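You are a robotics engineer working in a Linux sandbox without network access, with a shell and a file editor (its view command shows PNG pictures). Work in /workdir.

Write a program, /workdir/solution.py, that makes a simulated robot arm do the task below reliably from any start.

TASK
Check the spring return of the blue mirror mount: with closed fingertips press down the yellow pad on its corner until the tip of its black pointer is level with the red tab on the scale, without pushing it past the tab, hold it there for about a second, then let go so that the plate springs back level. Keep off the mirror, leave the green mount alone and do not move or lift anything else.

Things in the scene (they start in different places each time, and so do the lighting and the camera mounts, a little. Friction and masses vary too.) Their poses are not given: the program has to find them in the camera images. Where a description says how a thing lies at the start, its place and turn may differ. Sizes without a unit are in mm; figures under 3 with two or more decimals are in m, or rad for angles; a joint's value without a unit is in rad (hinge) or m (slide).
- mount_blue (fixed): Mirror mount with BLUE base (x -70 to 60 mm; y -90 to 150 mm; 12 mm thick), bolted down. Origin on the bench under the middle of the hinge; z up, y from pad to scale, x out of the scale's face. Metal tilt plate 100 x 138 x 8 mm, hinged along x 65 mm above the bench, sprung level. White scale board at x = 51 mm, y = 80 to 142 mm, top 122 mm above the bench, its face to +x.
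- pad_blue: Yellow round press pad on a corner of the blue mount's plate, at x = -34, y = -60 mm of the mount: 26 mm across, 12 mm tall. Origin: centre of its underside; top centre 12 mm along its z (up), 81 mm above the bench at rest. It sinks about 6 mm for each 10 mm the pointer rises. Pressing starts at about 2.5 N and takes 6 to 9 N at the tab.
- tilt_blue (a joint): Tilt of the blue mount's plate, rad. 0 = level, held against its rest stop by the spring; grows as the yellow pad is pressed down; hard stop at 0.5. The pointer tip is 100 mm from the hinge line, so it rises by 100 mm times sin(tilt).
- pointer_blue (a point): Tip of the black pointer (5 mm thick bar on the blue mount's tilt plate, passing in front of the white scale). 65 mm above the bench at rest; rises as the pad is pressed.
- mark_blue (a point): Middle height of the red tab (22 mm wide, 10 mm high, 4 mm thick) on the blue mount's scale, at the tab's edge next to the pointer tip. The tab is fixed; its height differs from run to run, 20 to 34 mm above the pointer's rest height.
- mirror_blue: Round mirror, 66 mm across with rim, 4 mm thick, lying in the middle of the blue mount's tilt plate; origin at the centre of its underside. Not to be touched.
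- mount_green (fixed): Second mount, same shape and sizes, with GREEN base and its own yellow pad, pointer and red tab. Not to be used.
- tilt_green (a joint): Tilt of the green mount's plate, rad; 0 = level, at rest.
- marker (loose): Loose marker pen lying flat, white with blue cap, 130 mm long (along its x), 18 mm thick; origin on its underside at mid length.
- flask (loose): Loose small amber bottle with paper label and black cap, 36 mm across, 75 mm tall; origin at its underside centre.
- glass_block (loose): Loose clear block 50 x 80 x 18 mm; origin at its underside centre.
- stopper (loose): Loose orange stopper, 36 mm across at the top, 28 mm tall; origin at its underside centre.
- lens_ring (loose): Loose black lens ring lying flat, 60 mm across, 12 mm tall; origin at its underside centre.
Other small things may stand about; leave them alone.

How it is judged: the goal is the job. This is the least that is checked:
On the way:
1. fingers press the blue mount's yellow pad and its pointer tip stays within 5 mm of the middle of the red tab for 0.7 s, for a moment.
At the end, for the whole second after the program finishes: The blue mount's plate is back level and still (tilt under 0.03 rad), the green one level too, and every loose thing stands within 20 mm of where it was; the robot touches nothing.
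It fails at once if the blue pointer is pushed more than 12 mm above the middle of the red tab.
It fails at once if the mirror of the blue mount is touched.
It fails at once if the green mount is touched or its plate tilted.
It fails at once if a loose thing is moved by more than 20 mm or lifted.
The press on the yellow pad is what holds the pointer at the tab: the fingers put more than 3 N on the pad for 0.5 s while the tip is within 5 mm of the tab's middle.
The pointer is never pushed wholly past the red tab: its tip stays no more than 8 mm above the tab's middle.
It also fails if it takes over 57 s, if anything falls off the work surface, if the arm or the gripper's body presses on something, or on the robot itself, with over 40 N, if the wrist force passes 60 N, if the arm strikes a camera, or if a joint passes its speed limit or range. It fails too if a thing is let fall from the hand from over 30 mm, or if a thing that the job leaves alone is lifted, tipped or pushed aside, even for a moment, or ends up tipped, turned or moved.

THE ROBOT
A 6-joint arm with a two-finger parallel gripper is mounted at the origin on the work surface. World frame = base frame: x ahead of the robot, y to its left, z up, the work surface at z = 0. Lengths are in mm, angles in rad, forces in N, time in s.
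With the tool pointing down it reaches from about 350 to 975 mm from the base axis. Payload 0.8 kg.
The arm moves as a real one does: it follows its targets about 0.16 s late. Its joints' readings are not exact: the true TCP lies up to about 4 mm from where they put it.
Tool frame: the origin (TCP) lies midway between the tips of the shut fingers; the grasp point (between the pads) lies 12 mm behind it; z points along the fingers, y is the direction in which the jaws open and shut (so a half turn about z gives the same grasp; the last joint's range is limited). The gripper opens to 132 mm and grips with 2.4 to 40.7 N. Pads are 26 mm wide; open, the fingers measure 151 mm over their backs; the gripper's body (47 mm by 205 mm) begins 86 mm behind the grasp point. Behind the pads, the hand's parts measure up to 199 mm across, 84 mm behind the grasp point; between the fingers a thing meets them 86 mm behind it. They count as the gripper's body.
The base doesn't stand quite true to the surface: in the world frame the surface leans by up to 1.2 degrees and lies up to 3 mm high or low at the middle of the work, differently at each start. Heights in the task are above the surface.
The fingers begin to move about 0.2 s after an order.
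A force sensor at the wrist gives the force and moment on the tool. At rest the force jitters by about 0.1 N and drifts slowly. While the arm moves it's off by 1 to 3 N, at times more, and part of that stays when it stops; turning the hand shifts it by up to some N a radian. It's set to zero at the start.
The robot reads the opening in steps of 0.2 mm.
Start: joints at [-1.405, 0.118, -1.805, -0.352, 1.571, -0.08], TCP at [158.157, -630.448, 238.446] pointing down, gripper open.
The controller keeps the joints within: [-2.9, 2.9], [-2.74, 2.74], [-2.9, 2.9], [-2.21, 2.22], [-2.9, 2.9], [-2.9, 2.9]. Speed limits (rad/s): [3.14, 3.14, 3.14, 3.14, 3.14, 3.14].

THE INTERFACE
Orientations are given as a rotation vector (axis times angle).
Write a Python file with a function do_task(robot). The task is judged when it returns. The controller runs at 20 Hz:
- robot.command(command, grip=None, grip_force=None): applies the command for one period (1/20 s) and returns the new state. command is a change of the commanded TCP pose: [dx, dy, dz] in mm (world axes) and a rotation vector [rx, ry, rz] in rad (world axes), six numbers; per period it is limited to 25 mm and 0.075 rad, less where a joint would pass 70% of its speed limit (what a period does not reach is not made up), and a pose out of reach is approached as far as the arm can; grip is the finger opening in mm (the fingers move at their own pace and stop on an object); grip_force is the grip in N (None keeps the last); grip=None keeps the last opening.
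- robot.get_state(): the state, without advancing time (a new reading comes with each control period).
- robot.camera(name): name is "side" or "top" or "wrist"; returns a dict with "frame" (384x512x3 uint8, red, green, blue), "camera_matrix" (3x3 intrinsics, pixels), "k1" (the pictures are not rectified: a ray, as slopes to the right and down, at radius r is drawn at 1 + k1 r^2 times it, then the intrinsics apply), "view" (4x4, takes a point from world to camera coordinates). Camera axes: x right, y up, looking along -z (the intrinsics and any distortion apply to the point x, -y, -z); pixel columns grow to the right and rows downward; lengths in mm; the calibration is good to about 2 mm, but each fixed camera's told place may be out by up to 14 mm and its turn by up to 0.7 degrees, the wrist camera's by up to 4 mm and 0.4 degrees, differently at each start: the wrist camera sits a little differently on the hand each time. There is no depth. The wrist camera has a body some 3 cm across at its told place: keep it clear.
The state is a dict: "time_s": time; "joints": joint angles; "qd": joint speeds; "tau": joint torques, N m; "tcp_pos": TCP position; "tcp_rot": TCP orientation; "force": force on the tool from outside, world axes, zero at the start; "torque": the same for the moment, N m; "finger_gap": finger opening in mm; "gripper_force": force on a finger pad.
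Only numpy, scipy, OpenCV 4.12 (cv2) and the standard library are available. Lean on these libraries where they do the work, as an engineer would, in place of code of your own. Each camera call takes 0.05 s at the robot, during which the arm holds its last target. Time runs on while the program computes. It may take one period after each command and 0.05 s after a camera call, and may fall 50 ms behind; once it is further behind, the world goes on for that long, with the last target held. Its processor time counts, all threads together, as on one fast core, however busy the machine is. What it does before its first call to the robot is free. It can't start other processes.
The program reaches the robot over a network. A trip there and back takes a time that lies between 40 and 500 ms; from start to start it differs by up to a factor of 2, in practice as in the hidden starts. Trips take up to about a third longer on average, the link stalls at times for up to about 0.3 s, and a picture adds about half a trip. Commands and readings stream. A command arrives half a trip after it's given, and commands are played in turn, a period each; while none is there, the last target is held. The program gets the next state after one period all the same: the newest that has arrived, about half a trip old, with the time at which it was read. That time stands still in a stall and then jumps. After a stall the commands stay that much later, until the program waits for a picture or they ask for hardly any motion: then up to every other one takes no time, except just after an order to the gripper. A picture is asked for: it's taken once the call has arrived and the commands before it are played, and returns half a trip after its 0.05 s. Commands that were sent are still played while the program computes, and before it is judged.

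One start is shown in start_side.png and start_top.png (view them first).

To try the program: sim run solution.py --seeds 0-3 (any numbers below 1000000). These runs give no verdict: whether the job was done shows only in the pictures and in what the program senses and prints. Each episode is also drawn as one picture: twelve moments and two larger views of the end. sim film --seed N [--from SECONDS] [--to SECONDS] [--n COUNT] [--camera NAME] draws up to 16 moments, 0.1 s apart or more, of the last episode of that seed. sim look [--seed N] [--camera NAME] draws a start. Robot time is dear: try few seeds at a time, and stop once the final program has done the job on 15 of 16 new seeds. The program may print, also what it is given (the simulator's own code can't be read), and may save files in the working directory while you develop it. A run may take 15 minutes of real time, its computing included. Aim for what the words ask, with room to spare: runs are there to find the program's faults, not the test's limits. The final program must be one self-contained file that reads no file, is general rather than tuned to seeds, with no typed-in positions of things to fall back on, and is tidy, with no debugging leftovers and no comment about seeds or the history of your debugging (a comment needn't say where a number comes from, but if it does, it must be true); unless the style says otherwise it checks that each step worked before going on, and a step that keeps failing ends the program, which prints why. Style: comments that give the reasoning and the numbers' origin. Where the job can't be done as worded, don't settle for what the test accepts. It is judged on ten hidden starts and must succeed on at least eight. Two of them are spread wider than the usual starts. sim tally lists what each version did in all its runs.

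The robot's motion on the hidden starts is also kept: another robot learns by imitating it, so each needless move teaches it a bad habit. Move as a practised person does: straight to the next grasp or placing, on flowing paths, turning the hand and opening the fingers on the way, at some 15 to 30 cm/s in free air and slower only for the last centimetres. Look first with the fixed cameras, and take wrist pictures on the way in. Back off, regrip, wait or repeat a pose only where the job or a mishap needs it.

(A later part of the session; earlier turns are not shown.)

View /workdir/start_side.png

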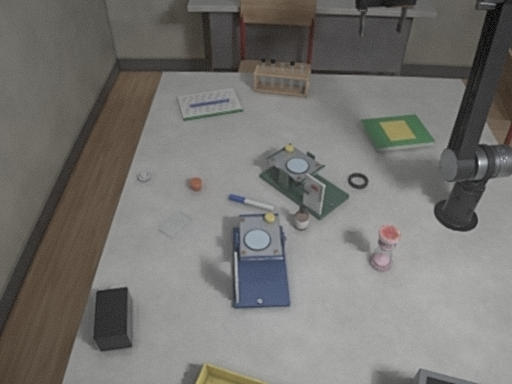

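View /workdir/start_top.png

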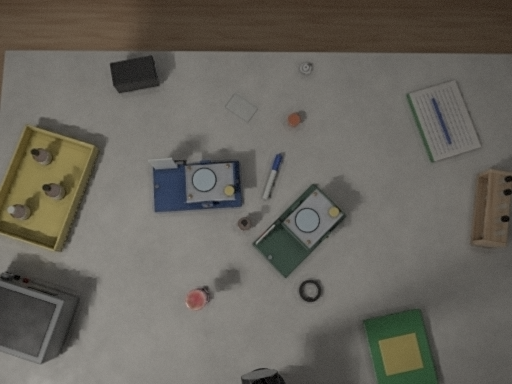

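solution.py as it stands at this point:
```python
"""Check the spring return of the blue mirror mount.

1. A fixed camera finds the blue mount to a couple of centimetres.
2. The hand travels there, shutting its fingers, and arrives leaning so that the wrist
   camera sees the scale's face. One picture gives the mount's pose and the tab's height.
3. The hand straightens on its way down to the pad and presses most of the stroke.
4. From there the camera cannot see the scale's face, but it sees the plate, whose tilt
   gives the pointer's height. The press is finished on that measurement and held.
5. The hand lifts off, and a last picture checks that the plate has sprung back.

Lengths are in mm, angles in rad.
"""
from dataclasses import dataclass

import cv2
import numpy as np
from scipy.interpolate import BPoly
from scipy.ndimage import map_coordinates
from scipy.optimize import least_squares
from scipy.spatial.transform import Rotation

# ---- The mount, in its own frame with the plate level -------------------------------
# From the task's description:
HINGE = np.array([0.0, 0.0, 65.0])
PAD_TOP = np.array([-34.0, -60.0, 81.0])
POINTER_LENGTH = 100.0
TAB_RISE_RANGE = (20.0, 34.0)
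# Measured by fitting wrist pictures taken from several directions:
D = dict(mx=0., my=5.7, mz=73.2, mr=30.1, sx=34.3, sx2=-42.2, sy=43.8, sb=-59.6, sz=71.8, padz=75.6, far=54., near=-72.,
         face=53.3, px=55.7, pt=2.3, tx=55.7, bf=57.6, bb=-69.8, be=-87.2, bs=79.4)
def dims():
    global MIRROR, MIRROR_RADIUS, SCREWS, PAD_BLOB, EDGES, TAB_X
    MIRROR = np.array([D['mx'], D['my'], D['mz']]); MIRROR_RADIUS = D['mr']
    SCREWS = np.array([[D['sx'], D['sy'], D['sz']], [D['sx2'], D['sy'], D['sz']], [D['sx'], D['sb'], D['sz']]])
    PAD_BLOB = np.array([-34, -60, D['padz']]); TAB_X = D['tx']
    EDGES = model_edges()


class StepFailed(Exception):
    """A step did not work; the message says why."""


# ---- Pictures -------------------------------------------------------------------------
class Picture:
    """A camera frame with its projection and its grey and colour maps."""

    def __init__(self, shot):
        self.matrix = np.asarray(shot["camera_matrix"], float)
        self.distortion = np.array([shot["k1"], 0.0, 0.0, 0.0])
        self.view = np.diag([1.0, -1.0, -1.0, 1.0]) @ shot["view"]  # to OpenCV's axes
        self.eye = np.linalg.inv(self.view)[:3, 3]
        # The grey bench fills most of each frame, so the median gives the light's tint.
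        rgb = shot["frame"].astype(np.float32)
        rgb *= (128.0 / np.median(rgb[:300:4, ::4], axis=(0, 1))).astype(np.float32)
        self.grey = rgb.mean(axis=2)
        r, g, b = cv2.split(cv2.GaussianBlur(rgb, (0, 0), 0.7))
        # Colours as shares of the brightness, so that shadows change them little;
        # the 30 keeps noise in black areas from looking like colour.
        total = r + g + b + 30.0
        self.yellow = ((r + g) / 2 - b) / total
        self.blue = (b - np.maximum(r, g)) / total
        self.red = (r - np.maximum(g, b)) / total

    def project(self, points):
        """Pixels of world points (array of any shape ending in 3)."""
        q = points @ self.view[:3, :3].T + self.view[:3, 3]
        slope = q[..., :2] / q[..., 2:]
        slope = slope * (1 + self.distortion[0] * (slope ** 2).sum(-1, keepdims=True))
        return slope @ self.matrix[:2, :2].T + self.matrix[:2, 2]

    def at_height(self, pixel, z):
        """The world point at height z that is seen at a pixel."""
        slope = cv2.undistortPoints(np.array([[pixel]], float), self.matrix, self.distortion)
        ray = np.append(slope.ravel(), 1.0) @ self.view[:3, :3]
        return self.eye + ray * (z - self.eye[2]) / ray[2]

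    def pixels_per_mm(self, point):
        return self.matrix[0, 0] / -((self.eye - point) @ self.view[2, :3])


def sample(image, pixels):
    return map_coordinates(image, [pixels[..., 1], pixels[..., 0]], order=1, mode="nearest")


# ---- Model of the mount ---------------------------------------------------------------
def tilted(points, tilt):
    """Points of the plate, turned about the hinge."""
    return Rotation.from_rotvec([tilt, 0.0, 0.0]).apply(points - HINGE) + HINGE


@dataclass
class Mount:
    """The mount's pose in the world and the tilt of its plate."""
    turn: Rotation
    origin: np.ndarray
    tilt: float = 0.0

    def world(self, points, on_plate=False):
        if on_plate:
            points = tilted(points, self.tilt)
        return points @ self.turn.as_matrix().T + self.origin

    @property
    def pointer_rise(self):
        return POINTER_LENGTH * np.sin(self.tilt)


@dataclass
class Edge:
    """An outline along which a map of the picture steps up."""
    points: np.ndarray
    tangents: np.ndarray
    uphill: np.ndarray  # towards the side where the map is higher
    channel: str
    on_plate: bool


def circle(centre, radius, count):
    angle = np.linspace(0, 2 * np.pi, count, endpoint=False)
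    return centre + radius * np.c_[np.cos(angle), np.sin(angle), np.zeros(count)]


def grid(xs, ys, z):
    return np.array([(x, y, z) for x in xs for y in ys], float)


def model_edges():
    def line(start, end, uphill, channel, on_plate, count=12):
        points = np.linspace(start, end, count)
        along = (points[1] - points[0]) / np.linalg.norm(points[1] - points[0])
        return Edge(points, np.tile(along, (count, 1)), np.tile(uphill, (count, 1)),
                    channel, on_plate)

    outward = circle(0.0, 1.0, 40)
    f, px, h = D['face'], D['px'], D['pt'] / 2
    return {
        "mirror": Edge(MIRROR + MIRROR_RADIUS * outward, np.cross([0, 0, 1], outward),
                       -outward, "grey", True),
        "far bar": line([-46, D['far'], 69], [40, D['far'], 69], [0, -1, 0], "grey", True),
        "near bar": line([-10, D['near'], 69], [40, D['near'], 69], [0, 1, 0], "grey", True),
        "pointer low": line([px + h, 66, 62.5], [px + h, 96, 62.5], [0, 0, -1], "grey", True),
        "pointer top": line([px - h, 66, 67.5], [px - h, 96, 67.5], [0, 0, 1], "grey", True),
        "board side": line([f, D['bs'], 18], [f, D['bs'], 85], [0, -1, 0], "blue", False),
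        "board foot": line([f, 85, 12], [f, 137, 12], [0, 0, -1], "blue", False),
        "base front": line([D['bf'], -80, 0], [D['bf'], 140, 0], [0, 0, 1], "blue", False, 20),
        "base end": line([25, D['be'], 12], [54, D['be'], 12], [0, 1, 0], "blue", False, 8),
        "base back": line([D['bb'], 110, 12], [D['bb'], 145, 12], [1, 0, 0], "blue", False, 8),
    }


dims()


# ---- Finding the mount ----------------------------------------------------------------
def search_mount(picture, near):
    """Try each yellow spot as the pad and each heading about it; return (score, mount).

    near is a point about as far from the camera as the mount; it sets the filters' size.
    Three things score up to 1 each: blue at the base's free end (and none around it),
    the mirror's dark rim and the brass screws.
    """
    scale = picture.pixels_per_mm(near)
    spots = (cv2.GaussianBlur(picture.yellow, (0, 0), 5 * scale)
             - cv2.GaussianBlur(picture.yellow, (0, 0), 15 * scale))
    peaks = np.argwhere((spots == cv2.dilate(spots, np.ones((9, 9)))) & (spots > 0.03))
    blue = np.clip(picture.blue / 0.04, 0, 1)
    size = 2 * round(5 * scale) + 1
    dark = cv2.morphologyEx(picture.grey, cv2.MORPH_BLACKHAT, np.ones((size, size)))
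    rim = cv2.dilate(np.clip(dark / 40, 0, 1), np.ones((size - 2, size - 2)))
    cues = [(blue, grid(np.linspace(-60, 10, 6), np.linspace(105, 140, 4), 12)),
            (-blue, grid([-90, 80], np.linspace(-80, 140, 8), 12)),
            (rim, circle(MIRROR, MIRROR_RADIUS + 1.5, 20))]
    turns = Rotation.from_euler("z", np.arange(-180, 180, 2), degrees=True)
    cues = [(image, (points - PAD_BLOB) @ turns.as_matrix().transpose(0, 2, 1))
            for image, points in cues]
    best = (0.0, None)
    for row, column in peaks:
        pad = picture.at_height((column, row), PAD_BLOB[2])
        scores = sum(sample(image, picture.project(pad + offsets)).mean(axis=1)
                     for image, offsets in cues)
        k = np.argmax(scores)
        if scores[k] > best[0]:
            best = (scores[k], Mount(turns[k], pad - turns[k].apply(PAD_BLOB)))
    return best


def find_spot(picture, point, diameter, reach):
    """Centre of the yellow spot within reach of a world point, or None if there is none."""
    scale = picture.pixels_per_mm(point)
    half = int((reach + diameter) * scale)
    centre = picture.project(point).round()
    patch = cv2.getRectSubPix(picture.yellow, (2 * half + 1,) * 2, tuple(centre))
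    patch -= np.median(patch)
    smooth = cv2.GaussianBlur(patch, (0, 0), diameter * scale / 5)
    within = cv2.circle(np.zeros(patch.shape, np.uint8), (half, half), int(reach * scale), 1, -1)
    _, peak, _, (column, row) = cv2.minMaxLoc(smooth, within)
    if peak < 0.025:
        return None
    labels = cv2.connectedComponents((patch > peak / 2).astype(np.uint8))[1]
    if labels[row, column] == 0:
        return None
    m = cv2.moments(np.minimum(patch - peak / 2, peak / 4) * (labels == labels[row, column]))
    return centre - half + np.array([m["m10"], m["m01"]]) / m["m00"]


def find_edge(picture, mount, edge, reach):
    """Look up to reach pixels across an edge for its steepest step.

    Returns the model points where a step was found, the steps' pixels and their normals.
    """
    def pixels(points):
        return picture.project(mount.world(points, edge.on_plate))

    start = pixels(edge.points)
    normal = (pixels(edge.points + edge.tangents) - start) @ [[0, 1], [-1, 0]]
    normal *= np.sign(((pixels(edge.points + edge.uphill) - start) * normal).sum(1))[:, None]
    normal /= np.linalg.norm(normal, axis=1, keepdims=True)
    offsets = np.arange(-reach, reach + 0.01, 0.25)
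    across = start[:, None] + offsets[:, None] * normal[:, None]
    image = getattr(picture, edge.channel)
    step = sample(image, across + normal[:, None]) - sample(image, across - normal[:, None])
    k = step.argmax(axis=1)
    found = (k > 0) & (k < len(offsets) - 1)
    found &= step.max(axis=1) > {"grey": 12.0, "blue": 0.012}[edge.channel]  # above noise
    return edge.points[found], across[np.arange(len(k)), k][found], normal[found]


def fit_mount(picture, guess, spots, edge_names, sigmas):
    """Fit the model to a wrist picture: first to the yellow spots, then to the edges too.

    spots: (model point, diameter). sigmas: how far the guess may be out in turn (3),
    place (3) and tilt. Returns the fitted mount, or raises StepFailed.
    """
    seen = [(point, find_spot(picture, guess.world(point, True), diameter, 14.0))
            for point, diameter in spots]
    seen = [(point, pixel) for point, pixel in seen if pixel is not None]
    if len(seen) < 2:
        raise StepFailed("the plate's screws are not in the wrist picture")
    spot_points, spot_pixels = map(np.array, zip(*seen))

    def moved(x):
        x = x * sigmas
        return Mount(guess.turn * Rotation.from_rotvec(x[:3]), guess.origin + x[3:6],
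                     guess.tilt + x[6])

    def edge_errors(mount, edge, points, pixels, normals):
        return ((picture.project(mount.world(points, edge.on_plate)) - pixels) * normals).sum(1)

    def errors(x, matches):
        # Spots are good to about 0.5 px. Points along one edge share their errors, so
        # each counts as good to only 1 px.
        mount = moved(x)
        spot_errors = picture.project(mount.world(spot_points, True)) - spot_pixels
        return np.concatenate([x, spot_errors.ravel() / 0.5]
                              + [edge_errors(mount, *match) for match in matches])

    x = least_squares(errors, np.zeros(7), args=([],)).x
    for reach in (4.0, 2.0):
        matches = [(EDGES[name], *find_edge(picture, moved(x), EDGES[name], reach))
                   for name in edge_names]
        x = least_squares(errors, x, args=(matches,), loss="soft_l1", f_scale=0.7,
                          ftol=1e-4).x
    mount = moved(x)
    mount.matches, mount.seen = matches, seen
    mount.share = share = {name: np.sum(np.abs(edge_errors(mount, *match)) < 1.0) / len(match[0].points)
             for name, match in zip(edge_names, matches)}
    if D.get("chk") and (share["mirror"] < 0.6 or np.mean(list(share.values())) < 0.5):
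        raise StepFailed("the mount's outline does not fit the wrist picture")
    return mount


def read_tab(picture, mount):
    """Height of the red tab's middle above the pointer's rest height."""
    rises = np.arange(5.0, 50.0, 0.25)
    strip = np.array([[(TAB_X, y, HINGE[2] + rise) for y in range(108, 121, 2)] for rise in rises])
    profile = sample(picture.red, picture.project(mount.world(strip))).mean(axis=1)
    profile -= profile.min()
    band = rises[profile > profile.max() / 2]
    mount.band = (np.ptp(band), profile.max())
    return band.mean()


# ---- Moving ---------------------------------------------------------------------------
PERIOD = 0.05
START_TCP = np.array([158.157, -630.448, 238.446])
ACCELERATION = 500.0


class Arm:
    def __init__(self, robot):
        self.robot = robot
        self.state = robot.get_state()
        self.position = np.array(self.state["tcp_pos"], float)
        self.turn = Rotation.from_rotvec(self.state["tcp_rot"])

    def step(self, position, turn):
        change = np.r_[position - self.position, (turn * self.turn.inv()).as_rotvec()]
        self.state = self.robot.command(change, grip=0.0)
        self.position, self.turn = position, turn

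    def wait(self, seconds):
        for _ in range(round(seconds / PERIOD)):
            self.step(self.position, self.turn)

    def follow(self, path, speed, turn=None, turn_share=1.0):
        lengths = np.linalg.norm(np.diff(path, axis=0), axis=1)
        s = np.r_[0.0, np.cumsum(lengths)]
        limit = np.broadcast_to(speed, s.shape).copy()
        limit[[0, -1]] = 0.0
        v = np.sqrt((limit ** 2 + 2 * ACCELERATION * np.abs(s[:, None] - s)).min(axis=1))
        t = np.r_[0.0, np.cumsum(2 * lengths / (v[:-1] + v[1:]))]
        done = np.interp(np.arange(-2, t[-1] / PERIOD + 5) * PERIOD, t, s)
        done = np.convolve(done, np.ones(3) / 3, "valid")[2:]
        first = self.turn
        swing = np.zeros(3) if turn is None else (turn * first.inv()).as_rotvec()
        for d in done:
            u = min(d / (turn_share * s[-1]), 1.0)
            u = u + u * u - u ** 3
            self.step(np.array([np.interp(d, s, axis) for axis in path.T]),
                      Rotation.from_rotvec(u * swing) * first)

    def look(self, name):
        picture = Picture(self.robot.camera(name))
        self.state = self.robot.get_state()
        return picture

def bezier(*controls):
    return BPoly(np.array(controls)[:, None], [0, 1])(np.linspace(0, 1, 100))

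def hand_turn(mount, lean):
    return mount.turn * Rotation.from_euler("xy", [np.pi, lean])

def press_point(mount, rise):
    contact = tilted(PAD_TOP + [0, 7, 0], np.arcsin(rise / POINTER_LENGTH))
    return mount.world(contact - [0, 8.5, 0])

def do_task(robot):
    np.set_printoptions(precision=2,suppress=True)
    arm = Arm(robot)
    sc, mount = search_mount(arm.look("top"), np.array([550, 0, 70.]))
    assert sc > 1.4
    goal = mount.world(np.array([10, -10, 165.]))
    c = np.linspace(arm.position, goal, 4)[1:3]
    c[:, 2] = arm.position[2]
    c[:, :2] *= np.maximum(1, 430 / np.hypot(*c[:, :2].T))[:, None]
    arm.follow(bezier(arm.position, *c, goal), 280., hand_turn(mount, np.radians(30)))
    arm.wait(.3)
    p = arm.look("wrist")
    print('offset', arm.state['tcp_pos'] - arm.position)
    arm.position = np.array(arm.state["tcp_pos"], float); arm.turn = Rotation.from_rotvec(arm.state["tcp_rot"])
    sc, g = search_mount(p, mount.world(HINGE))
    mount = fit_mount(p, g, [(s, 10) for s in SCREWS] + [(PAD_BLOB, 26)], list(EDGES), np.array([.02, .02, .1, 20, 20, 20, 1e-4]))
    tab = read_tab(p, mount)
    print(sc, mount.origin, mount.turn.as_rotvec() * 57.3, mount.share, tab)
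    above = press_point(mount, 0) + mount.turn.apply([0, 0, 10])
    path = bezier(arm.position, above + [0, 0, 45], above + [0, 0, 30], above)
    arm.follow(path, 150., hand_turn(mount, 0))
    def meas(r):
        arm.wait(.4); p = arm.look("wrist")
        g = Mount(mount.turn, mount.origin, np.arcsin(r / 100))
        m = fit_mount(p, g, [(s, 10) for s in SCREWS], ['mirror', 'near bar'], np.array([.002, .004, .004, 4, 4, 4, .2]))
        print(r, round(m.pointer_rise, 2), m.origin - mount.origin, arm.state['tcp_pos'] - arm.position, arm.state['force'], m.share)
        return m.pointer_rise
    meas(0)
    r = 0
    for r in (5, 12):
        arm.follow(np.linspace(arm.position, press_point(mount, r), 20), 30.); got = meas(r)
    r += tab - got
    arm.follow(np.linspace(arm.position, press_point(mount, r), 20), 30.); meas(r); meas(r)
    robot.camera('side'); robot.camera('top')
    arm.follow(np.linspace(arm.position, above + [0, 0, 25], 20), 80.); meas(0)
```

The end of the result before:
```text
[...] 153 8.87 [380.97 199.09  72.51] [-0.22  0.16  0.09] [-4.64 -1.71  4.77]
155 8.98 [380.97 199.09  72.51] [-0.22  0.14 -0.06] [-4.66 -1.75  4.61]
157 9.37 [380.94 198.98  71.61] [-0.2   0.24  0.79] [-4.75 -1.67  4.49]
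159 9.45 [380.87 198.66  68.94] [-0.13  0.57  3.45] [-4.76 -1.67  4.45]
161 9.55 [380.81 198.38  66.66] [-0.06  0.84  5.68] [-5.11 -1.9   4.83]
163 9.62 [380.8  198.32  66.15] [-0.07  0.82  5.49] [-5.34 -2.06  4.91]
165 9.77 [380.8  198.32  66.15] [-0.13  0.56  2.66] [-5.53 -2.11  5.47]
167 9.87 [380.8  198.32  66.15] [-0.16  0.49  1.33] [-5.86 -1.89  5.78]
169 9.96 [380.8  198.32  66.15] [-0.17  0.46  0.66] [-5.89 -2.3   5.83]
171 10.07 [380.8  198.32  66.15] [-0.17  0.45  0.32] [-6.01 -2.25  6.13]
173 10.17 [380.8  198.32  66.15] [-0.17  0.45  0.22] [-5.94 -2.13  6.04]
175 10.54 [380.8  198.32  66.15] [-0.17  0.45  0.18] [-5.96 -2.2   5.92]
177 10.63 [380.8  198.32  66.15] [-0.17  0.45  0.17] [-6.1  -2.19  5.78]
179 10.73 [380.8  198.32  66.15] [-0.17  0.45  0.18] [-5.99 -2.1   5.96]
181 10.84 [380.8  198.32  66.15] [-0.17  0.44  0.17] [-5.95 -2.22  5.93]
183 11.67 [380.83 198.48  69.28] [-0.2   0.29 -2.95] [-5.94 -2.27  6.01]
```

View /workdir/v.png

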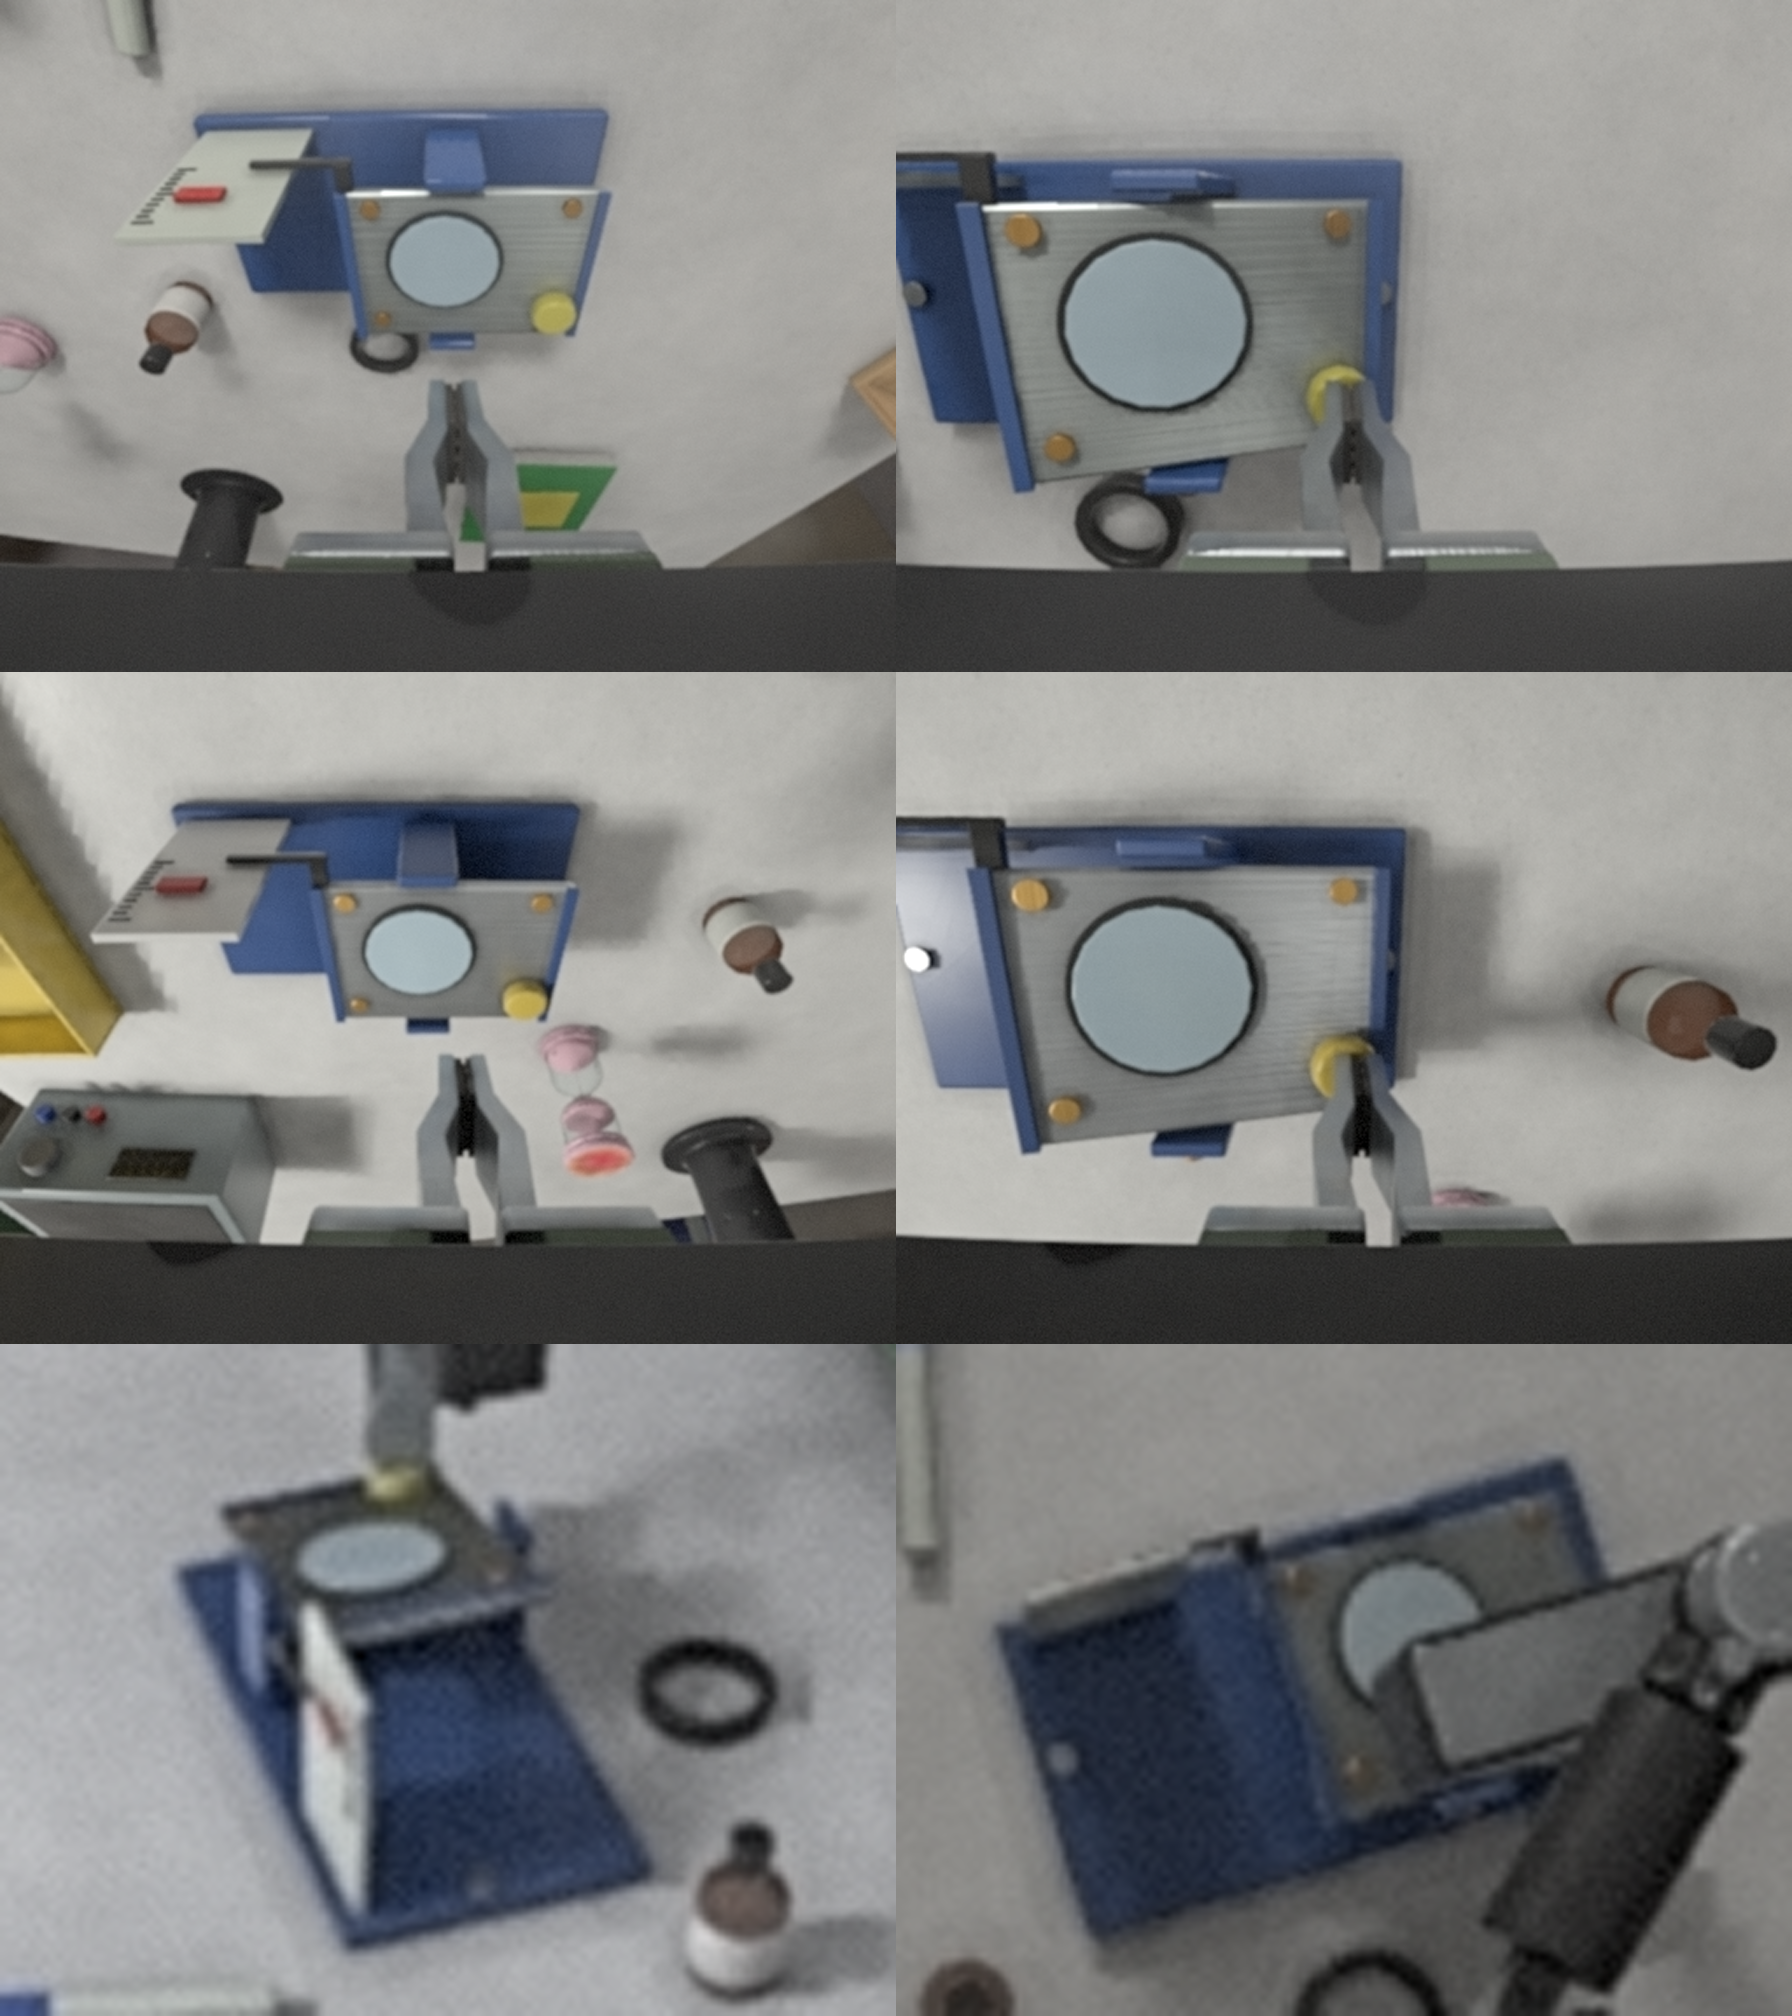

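```bash
cd /workdir; cat > ev.py <<'E'
import pickle,numpy as np,cv2,time,solution as S
from solution import *
np.set_printoptions(precision=2,suppress=True,linewidth=200)
def draw(p,m,Z,box):
    x0,y0,x1,y1=box
    im=cv2.resize(np.clip(p.rgb[y0:y1,x0:x1]*1.3,0,255).astype(np.uint8),None,fx=Z,fy=Z,interpolation=cv2.INTER_CUBIC)
    dot=lambda u,c:cv2.circle(im,tuple(int(v) for v in np.round((u-[x0,y0]+.5)*Z-.5)),1,c,-1)
    for e,pts,px,n in m.matches:
        for u in p.project(m.world(e.points,e.on_plate)): dot(u,(255,0,255))
        for u in px: dot(u,(0,255,0))
    for pt,u in m.seen: dot(u,(0,255,0));dot(p.project(m.world(pt,True)),(255,0,255))
    return im
def pic(c): p=Picture(c);p.rgb=c['frame'];return p
rows=[]
for f in('d/r217645161.pkl','d/r217646896.pkl'):
    P=pickle.load(open(f,'rb'))['pics']
    sc,g=search_mount(pic(P[0][1]),np.array([550,0,70.]));p=pic(P[1][1]);sc,g=search_mount(p,g.world(HINGE))
    M=fit_mount(p,g,[(s,10) for s in SCREWS]+[(PAD_BLOB,26)],list(EDGES),np.array([.02,.02,.1,20,20,20,1e-4]))
    q=pic(P[5][1]);m=fit_mount(q,Mount(M.turn,M.origin,.25),[(s,10) for s in SCREWS],['mirror','near bar','far bar'],np.array([.002,.004,.004,4,4,4,.2]))
    rows.append(np.hstack([draw(p,M,5,(165,55,365,215))[:800],draw(q,m,4,(35,90,295,290))]))
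cv2.imwrite('v.png',np.vstack(rows)[...,::-1])
E
python3 ev.py
```

View /workdir/v.png

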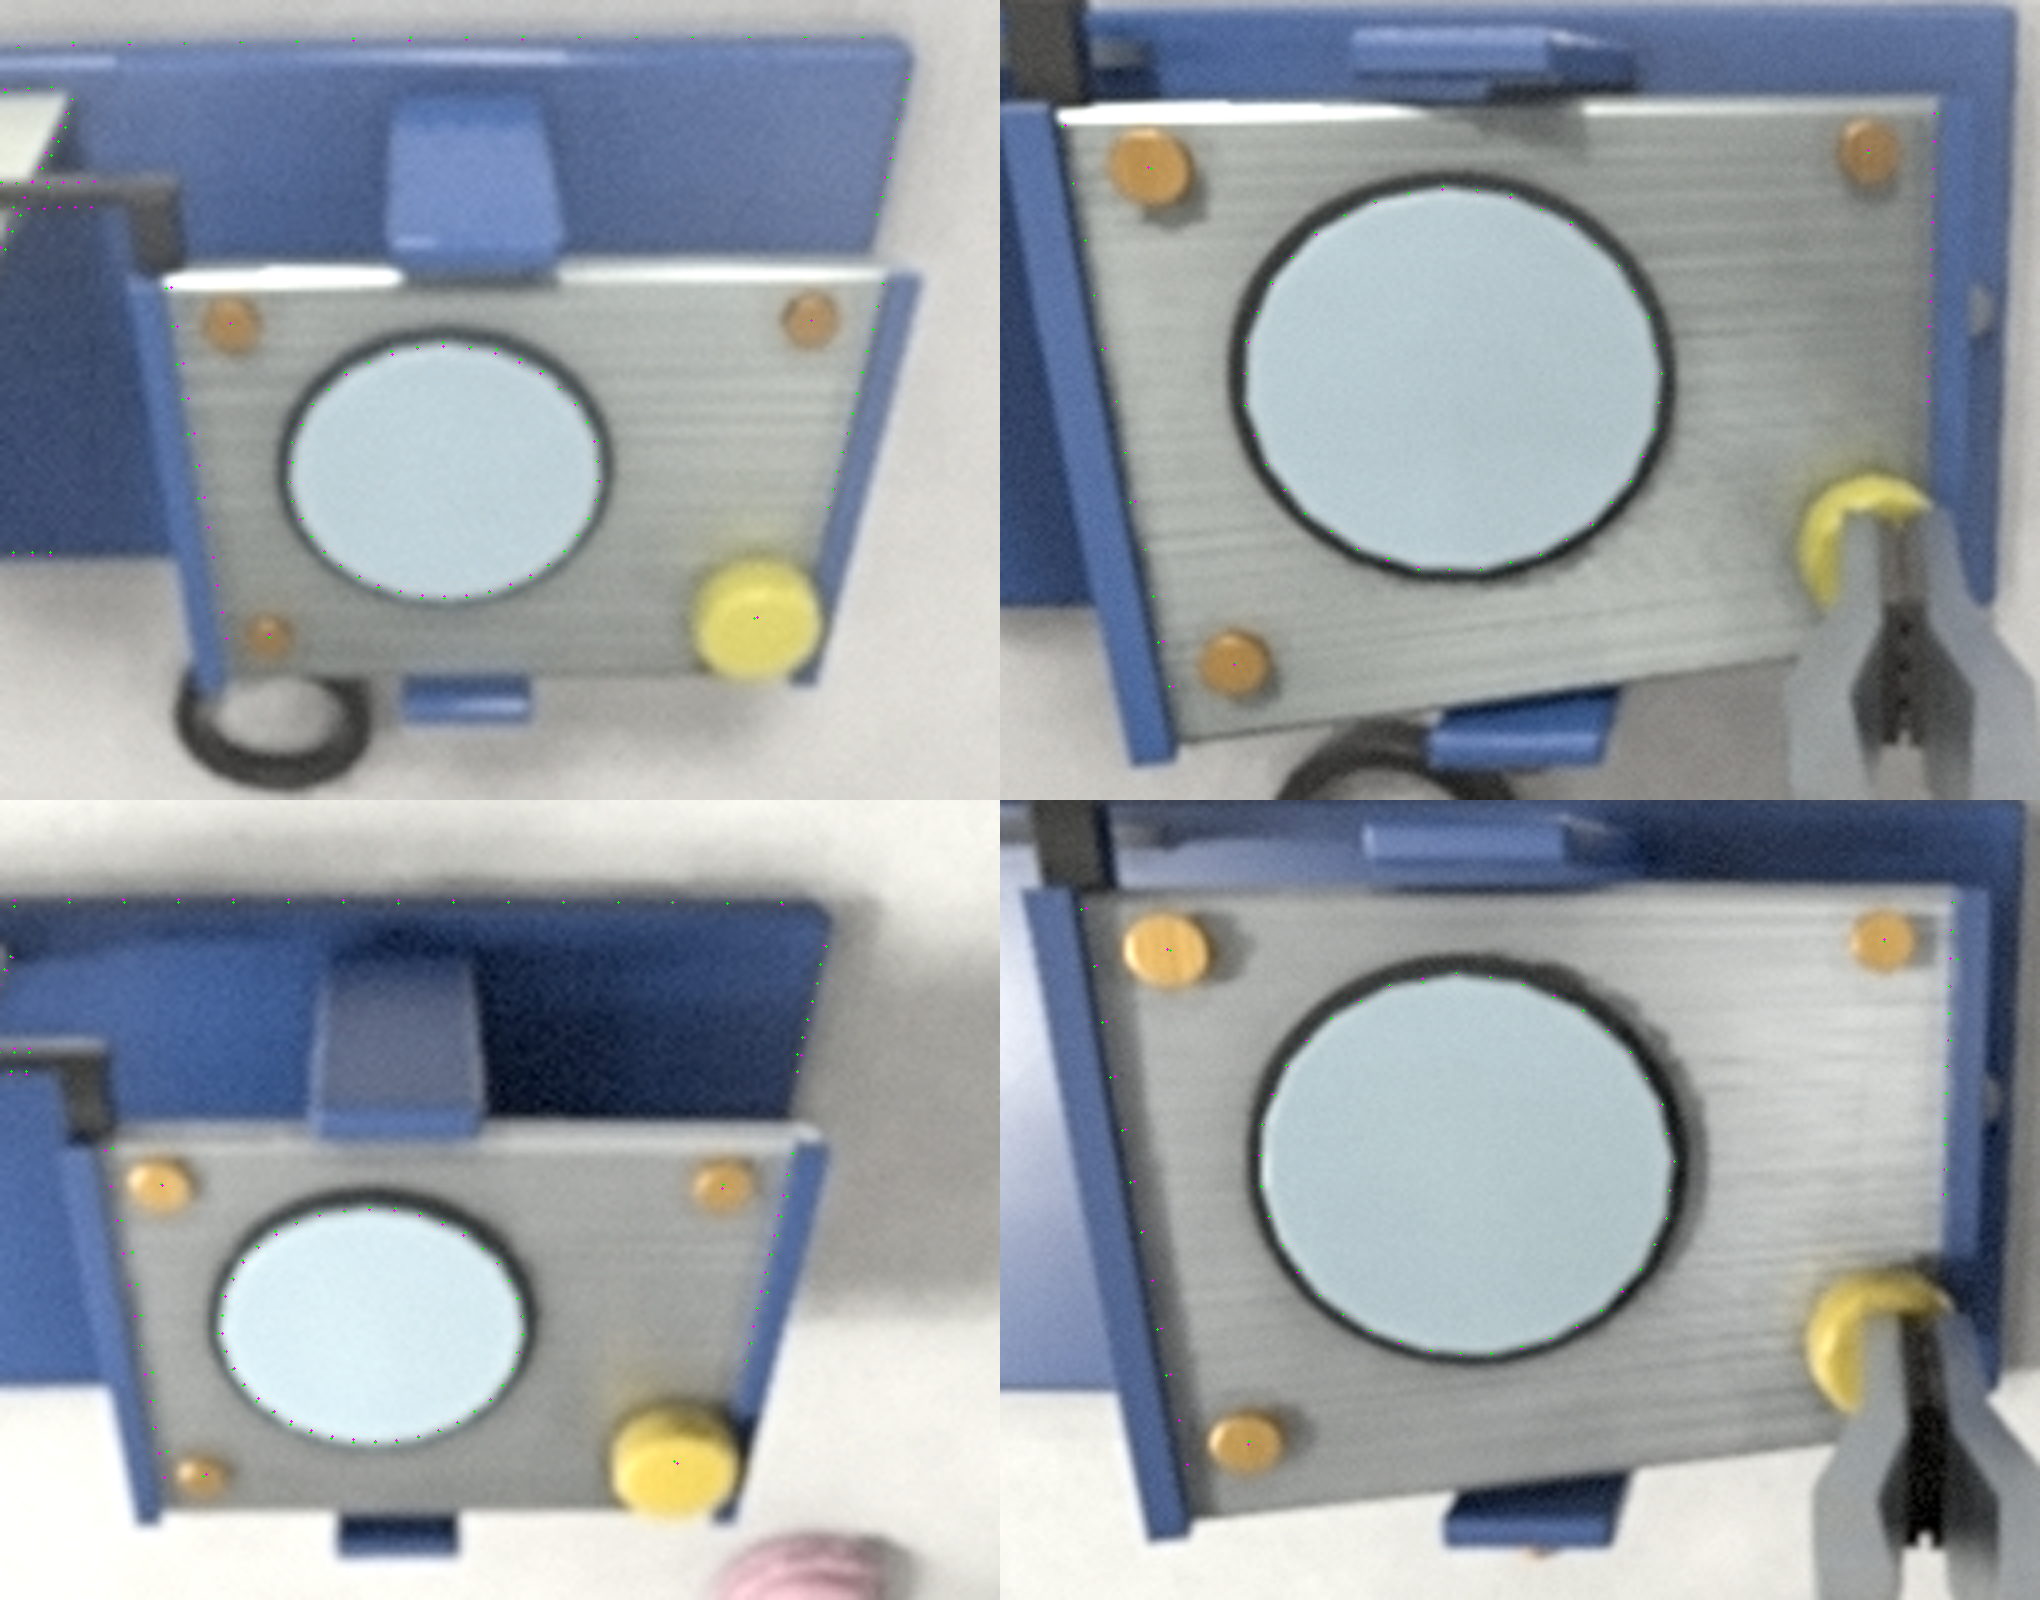

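```bash
cd /workdir; python3 - <<'E'
s=open('solution.py').read()
a=s.index("def search_mount");b=s.index("def find_spot")
s=s[:a]+'''def search_mount(picture, expected=None):
    """Try each yellow spot as the pad, with each heading about it; return (score, mount).

    Three cues score up to 1 each: the spot's strength, blue on the base's free end with
    none beside the base, and the mirror's dark rim. With an expected mount, only poses
    within the fixed cameras' error of it are tried.
    """
    if expected is None:
        scale = picture.pixels_per_mm(picture.at_height(picture.matrix[:2, 2], HINGE[2]))
        turns = Rotation.from_euler("z", np.arange(-180, 180, 2), degrees=True)
    else:
        scale = picture.pixels_per_mm(expected.world(PAD_SPOT))
        turns = expected.turn * Rotation.from_euler("z", np.arange(-14, 15), degrees=True)
    spots = (cv2.GaussianBlur(picture.yellow, (0, 0), 5 * scale)
             - cv2.GaussianBlur(picture.yellow, (0, 0), 15 * scale))
    peaks = np.argwhere((spots == cv2.dilate(spots, np.ones((9, 9)))) & (spots > 0.02))
    blue = np.clip(picture.blue / 0.04, 0, 1)  # glare leaves the paint as pale as 0.05
    size = 2 * round(5 * scale) + 1
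    dark = cv2.morphologyEx(picture.grey, cv2.MORPH_BLACKHAT, np.ones((size, size)))
    rim = cv2.dilate(np.clip(dark / 40, 0, 1), np.ones((size - 2, size - 2)))
    cues = [(blue, grid(np.linspace(-60, 10, 6), np.linspace(105, 140, 4), 12)),
            (-blue, grid([-90, 80], np.linspace(-80, 140, 8), 12)),
            (rim, circle(MIRROR, MIRROR_RADIUS + 1.5, 20))]
    cues = [(image, (points - PAD_SPOT) @ turns.as_matrix().transpose(0, 2, 1))
            for image, points in cues]
    best = (0.0, None)
    for row, column in peaks:
        pad = picture.at_height((column, row), PAD_SPOT[2])
        if expected is not None and np.linalg.norm(pad - expected.world(PAD_SPOT)) > 65:
            continue
        scores = min(spots[row, column] / 0.05, 1.0) + sum(
            sample(image, picture.project(pad + offsets)).mean(axis=1) for image, offsets in cues)
        k = np.argmax(scores)
        ALL.append((scores[k], pad))
        if scores[k] > best[0]:
            best = (scores[k], Mount(turns[k], pad - turns[k].apply(PAD_SPOT)))
    return best
ALL=[]

'''+s[b:]
s=s.replace('PAD_BLOB','PAD_SPOT')
s=s.replace('''    mount.band = (np.ptp(band), profile.max())
    return band.mean()''','''    mount.band = (np.ptp(band), profile.max())
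    # Seen from above, the 10 mm tab and its 4 mm top cover 12 to 16 mm of the scale.
    if profile.max() < 0.04 or not 7 < np.ptp(band) < 22:
        raise StepFailed("the red tab is not to be seen on the scale")
    if not TAB_RISE_RANGE[0] - 4 < band.mean() < TAB_RISE_RANGE[1] + 4:
        raise StepFailed(f"the red tab reads {band.mean():.0f} mm, outside its known range")
    return band.mean()''')
s=s[:s.index("# ---- Moving")]+'''# ---- Moving ---------------------------------------------------------------------------
PERIOD = 0.05
# The start pose from the robot's description. Commands are changes of this target; the
# first readings will not do in its place, as the idle arm sags by a centimetre.
START_TCP = np.array([158.157, -630.448, 238.446])
TRAVEL_SPEED = 280.0  # mm/s
NEAR_SPEED = 160.0    # mm/s, over the mount
PRESS_SPEED = 30.0    # mm/s
ACCELERATION = 500.0  # mm/s^2
TURN_RATE = 1.1       # rad/s; the controller would cut off anything over 1.5
SETTLE_TIME = 0.3     # s, about twice the arm's lag
FORCE_LIMIT = 25.0    # N; the pad takes up to 9 N, and friction adds as much sideways


class Arm:
    """Streams poses to the robot, fingers shut, and keeps track of the commanded pose."""

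    def __init__(self, robot):
        self.robot = robot
        self.state = robot.get_state()
        self.position = START_TCP
        tool_x = Rotation.from_rotvec(self.state["tcp_rot"]).apply([1, 0, 0])
        self.turn = Rotation.from_euler("xz", [np.pi, np.arctan2(tool_x[1], tool_x[0])])

    def step(self, position, turn):
        change = np.r_[position - self.position, (turn * self.turn.inv()).as_rotvec()]
        self.state = self.robot.command(change, grip=0.0)
        self.position, self.turn = position, turn

    def wait(self, seconds):
        for _ in range(round(seconds / PERIOD)):
            self.step(self.position, self.turn)

    def follow(self, path, speed, turn=None, turn_share=1.0, force_limit=FORCE_LIMIT):
        """Follow a dense path from rest to rest, within a speed limit (one, or one per point).

        The hand takes its new turn over the first turn_share of the way.
        """
        lengths = np.linalg.norm(np.diff(path, axis=0), axis=1)
        way = np.r_[0.0, np.cumsum(lengths)]
        first_turn = self.turn
        swing = np.zeros(3) if turn is None else (turn * first_turn.inv()).as_rotvec()
        u = np.minimum(way / (turn_share * way[-1]), 1.0)
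        swung = u + u ** 2 - u ** 3  # starts with the motion and dies away smoothly
        turn_per_mm = np.linalg.norm(swing) * np.gradient(swung, way)
        limit = np.minimum(speed, TURN_RATE / np.maximum(turn_per_mm, 1e-9))
        limit[[0, -1]] = 0.0
        # The highest speed at each point from which every other point's limit can be met.
        v = np.sqrt((limit ** 2 + 2 * ACCELERATION * np.abs(way[:, None] - way)).min(axis=1))
        times = np.r_[0.0, np.cumsum(2 * lengths / (v[:-1] + v[1:]))]
        gone = np.interp(np.arange(-1, times[-1] / PERIOD + 3) * PERIOD, times, way)
        for s in np.convolve(gone, np.ones(3) / 3, "valid"):  # rounds off the jerks
            self.step(np.array([np.interp(s, way, axis) for axis in path.T]),
                      Rotation.from_rotvec(np.interp(s, way, swung) * swing) * first_turn)
            if np.linalg.norm(self.state["force"]) > force_limit:
                raise StepFailed("the hand met more force than the pad's spring explains")

    def look(self, camera):
        picture = Picture(self.robot.camera(camera))
        self.state = self.robot.get_state()
        return picture

    def check_arrival(self):
        """If the controller dropped part of a move, take the arm's true pose as the target."""
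        if np.linalg.norm(self.state["tcp_pos"] - self.position) > 10.0:
            print("REANCHOR")
            self.wait(1.0)
            self.position = np.array(self.state["tcp_pos"], float)
            self.turn = Rotation.from_rotvec(self.state["tcp_rot"])


def bezier(*controls):
    return BPoly(np.array(controls)[:, None], [0, 1])(np.linspace(0, 1, 80))


# ---- The job --------------------------------------------------------------------------
# Leaning 30 degrees with its tips here (mount frame), the hand holds its camera 110 mm in
# front of the scale, with the whole mount in view above the fingers, which stay 43 mm
# higher than either mount's board.
READING_TCP = np.array([10.0, -10.0, 165.0])
READING_LEAN = np.radians(30)
# The pad tilts away under the upright fingers, so it is their edge nearest the hinge that
# presses. The shut tips are 17 mm across, which puts that edge 8.5 mm from the TCP.
FINGER_EDGE = np.array([0.0, 8.5, 0.0])
# The wrist camera's told place may be 4 mm out, worth 8 mm at the pointer. Stopping this
# far short at first keeps the pointer from going past the tab before it is measured.
FIRST_SHORTFALL = 6.0
LEVEL_TOLERANCE = 1.5  # mm between pointer and the tab's middle
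HOLD_TIME = 1.2        # s from the last move's end, so about 1 s once the arm has caught up
REST_TILT_LIMIT = 0.03
TRIES = 3


def hand_turn(mount, lean):
    """Tool down with its camera towards the mount's +x, the wrist leaning that way."""
    return mount.turn * Rotation.from_euler("xy", [np.pi, lean])


def press_point(mount, rise):
    """Where the TCP holds the pointer at a rise; it follows the pad's arc, not to slide."""
    return mount.world(tilted(PAD_TOP + FINGER_EDGE, np.arcsin(rise / POINTER_LENGTH))
                       - FINGER_EDGE)


def locate_mount(arm):
    """Rough pose of the blue mount from a fixed camera."""
    for camera in ("top", "side") * TRIES:
        score, mount = search_mount(arm.look(camera))
        if score > 2.3:  # the green mount, with pad and rim but no blue, scores up to 2
            return mount
    raise StepFailed("neither fixed camera shows the blue mount")


def travel_to_reading_pose(arm, mount):
    goal = mount.world(READING_TCP)
    controls = np.linspace(arm.position, goal, 4)[1:3]
    controls[:, 2] = arm.position[2]  # come down late, clear of what stands on the bench
    # Bow outwards where a straight line would near the inner limit of reach (350 mm).
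    controls[:, :2] *= np.maximum(1.0, 430.0 / np.hypot(*controls[:, :2].T))[:, None]
    arm.follow(bezier(arm.position, *controls, goal), TRAVEL_SPEED,
               hand_turn(mount, READING_LEAN))
    arm.wait(SETTLE_TIME)


def survey(picture, rough):
    """The mount's exact pose and the tab's height, from a picture at the reading pose."""
    _, guess = search_mount(picture, rough)
    if guess is None:
        raise StepFailed("the yellow pad is not in the wrist picture")
    # The bench leans by up to 0.02 rad; the plate is at rest.
    mount = fit_mount(picture, guess, [(screw, 10) for screw in SCREWS] + [(PAD_SPOT, 26)],
                      list(EDGES), np.array([0.012, 0.012, 0.1, 20, 20, 20, 1e-4]))
    return mount, read_tab(picture, mount)


def go_and_survey(arm, rough):
    travel_to_reading_pose(arm, rough)
    for _ in range(TRIES):
        picture = arm.look("wrist")
        try:
            return survey(picture, rough)
        except StepFailed as failure:
            reason = failure
    raise reason


def measure_plate(arm, mount, expected_rise):
    """The mount with its plate's tilt, as the wrist camera sees it from over the pad."""
    guess = Mount(mount.turn, mount.origin, np.arcsin(expected_rise / POINTER_LENGTH))
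    for _ in range(TRIES):
        try:
            # The mount is bolted down: only the arm's own errors seem to move it.
            return fit_mount(arm.look("wrist"), guess, [(screw, 10) for screw in SCREWS],
                             ["mirror", "near bar"],
                             np.array([0.002, 0.004, 0.004, 4, 4, 4, 0.2]))
        except StepFailed as failure:
            reason = failure
    raise reason


def descend_and_press(arm, mount, rise):
    """One sweep from the reading pose: straighten up, slow down over the pad, press."""
    touch, up = press_point(mount, 0.0), mount.turn.apply([0.0, 0.0, 1.0])
    approach = bezier(arm.position, touch + 60 * up, touch + 40 * up, touch)
    stroke = [press_point(mount, r) for r in np.linspace(0.0, rise, 20)[1:]]
    path = np.vstack([approach, stroke])
    speed = np.clip(3.0 * (path - touch) @ up, PRESS_SPEED, NEAR_SPEED)  # slow from 10 mm up
    arm.follow(path, speed, hand_turn(mount, 0.0), turn_share=0.7)


def press_and_hold(arm, mount, tab):
    """Bring the pointer level with the tab and hold it there; return its measured rise."""
    asked = tab - FIRST_SHORTFALL
    expected = asked
    descend_and_press(arm, mount, asked)
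    for _ in range(2 * TRIES):
        arrived = arm.state["time_s"]
        arm.wait(SETTLE_TIME)
        rise = measure_plate(arm, mount, expected).pointer_rise
        print('asked %.1f rise %.1f'%(asked,rise), arm.state['force'].round(1), (arm.state['tcp_pos']-arm.position).round(1))
        if abs(tab - rise) < LEVEL_TOLERANCE:
            while arm.state["time_s"] < arrived + HOLD_TIME:
                arm.wait(PERIOD)
            return rise
        asked, expected = asked + tab - rise, tab
        # 16 mm at the pointer is 8 mm at the pad: the camera's and the arm's errors together.
        if abs(asked - tab) > 16.0:
            raise StepFailed("the plate does not follow the fingers; they may be off the pad")
        arm.follow(np.linspace(arm.position, press_point(mount, asked), 20), PRESS_SPEED)
    raise StepFailed("the pointer does not settle at the tab")


def let_go(arm, mount):
    """Lift straight off, gently while the plate still follows the fingers."""
    touch, up = press_point(mount, 0.0), mount.turn.apply([0.0, 0.0, 1.0])
    clear = arm.position + max((touch - arm.position) @ up + 35.0, 10.0) * up
    path = np.linspace(arm.position, clear, 40)
    speed = np.where((path - touch) @ up < 0, 2 * PRESS_SPEED, NEAR_SPEED)
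    arm.follow(path, speed, force_limit=np.inf)
    arm.wait(SETTLE_TIME)


def check_spring_return(arm, mount):
    for _ in range(TRIES):
        tilt = measure_plate(arm, mount, 0.0).tilt
        if tilt < REST_TILT_LIMIT:
            return tilt
        arm.wait(SETTLE_TIME)
    raise StepFailed(f"the plate has not sprung back: its tilt reads {tilt:.3f} rad")


def do_task(robot):
    arm = Arm(robot)
    try:
        mount, tab = go_and_survey(arm, locate_mount(arm))
        print(mount.origin.round(), (mount.turn.as_rotvec()*57.3).round(1), np.round(list(mount.share.values()),1), np.round(mount.band,2), (arm.state['tcp_pos']-arm.position).round(1))
        arm.check_arrival()
        try:
            rise = press_and_hold(arm, mount, tab)
        finally:
            let_go(arm, mount)
        tilt = check_spring_return(arm, mount)
    except StepFailed as failure:
        print(f"Stopped: {failure}.")
    else:
        print(f"Done: tab at {tab:.1f} mm, pointer held at {rise:.1f} mm, "
              f"plate back at {tilt:.3f} rad.")
'''
open('solution.py','w').write(s)
E
for s in $(seq 34 89); do p=$(sim look --seed $s --camera top | awk '{print $2}'); cp $p looks/top_$s.png; done
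for s in $(seq 10 29); do p=$(sim look --seed $s --camera side | awk '{print $2}'); cp $p looks/side_$s.png; done
cat > tc.py <<'E'
import pickle,numpy as np,cv2,solution as S
from solution import *
d=pickle.load(open('d/e3.pkl','rb'))
for s in range(10,90):
  o=str(s)
  for n in ('top','side')[:1+(s<30)]:
    c=d[n];c['frame']=cv2.imread('looks/%s_%d.png'%(n,s))[...,::-1];S.ALL.clear();sc,m=search_mount(Picture(c))
    o+=' | %.2f %.2f %s %.0f'%(sc,sorted(a[0] for a in S.ALL)[-2],m.origin[:2].round(),m.turn.as_rotvec()[2]*57.3)
  print(o)
E
python3 tc.py
```

```text
10 | 2.78 1.84 [556. 132.] -16 | 1.97 1.96 [ 637. -326.] -76
11 | 2.82 1.83 [528. 242.] -16 | 2.65 2.00 [535. 254.] -12
12 | 2.79 1.83 [ 607. -242.] -14 | 2.05 1.88 [ 596. -261.] -10
13 | 2.85 2.04 [ 579. -274.] -10 | 2.18 1.87 [ 564. -229.] -8
14 | 2.80 1.96 [ 647. -178.] 8 | 2.30 1.93 [ 626. -123.] 14
15 | 2.81 1.87 [630. 186.] -18 | 2.16 2.11 [-289. -706.] 132
16 | 2.72 1.85 [ 536. -248.] -6 | 2.14 1.72 [ 579. -219.] -2
17 | 2.79 2.06 [622.  49.] -8 | 2.63 1.71 [602.  81.] -4
18 | 2.88 1.90 [ 524. -349.] -18 | 2.31 1.81 [ 508. -314.] -12
19 | 2.86 1.89 [ 463. -145.] -16 | 2.28 1.74 [ 495. -143.] -12
20 | 2.81 1.87 [ 527. -359.] -2 | 2.33 1.75 [ 552. -394.] 4
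21 | 2.82 1.86 [477. 275.] -16 | 2.66 2.27 [480. 281.] -12
22 | 2.83 1.85 [ 555. -180.] 4 | 2.34 1.91 [ 556. -142.] 8
23 | 2.86 1.91 [610. 179.] -16 | 2.91 2.13 [596. 170.] -10
24 | 2.89 1.95 [ 477. -191.] -4 | 2.34 2.15 [ 488. -185.] 2
25 | 2.84 1.87 [555. 105.] -4 | 2.61 1.60 [515. 108.] -2
26 | 2.84 1.98 [617. 180.] 4 | 2.50 1.98 [586. 216.] 8
27 | 2.82 1.85 [ 608. -307.] -10 | 2.40 2.09 [ 599. -313.] -8
28 | 2.84 2.05 [555. 159.] -18 | 2.90 2.03 [575. 177.] -16
29 | 2.81 1.88 [531. 188.] -8 | 2.78 1.90 [521. 212.] -6
30 | 2.81 1.83 [446. 245.] 4
31 | 2.76 1.94 [ 516. -224.] -4
32 | 2.83 1.87 [ 590. -113.] -8
33 | 2.82 1.92 [ 640. -215.] -12
34 | 2.88 1.91 [459. 259.] 2
35 | 2.83 1.87 [ 451. -280.] 14
36 | 2.86 1.86 [532. 221.] -6
37 | 2.87 2.00 [ 665. -243.] 6
38 | 2.79 1.94 [652.  65.] 2
39 | 2.90 2.00 [501. -81.] -8
40 | 2.82 2.01 [ 521. -122.] -16
41 | 2.82 1.96 [594. 216.] 8
42 | 2.84 1.91 [622. 237.] 2
43 | 2.86 1.91 [549.  72.] 8
44 | 2.87 1.88 [517. 149.] 16
45 | 2.81 1.95 [555. 264.] 10
46 | 2.82 1.91 [646. 161.] 2
47 | 2.87 1.94 [502. 313.] -12
48 | 2.81 1.83 [465. 123.] 4
49 | 2.85 1.90 [587. 193.] 4
50 | 2.83 1.87 [539. 232.] 14
51 | 2.86 1.90 [ 490. -355.] -12
52 | 2.81 1.96 [ 580. -214.] -20
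53 | 2.90 1.92 [ 584. -152.] 14
54 | 2.84 1.96 [ 495. -148.] 2
55 | 2.86 1.98 [ 536. -280.] -12
56 | 2.90 1.91 [601. 181.] 6
57 | 2.86 1.89 [544. 122.] -6
58 | 2.85 1.96 [ 524. -173.] -12
59 | 2.86 1.89 [ 439. -286.] -6
60 | 2.87 1.90 [ 526. -313.] 16
61 | 2.81 1.84 [ 591. -119.] 4
62 | 2.88 2.05 [ 583. -223.] -8
63 | 2.78 1.83 [ 455. -205.] 2
64 | 2.81 2.02 [ 615. -222.] -8
65 | 2.80 1.85 [ 555. -137.] -14
66 | 2.97 2.05 [ 619. -319.] 2
67 | 2.87 1.90 [ 466. -312.] -8
68 | 2.91 1.96 [533. 133.] 4
69 | 2.80 1.86 [519. 197.] 6
70 | 2.86 1.90 [530. 132.] 14
71 | 2.89 2.09 [452. 284.] 4
72 | 2.78 1.96 [ 579. -244.] -16
73 | 2.83 1.91 [ 595. -313.] 14
74 | 2.94 1.96 [ 531. -221.] 4
75 | 2.82 1.86 [583. 109.] 4
76 | 2.89 2.00 [600. 308.] 6
77 | 2.83 2.08 [ 642. -192.] -8
78 | 2.93 1.95 [ 469. -267.] 10
79 | 2.89 2.05 [ 509. -267.] -20
80 | 2.92 2.00 [ 553. -258.] 0
81 | 2.85 1.90 [ 652. -284.] 2
82 | 2.87 1.98 [ 638. -298.] 12
83 | 2.88 2.05 [504. 257.] -6
84 | 2.82 1.92 [589. 186.] 10
85 | 2.87 2.00 [ 550. -228.] -2
86 | 2.87 2.00 [531. 187.] -6
87 | 2.83 1.94 [ 663. -195.] -4
88 | 2.89 1.99 [ 541. -250.] 4
89 | 2.87 1.90 [ 520. -208.] -20
```

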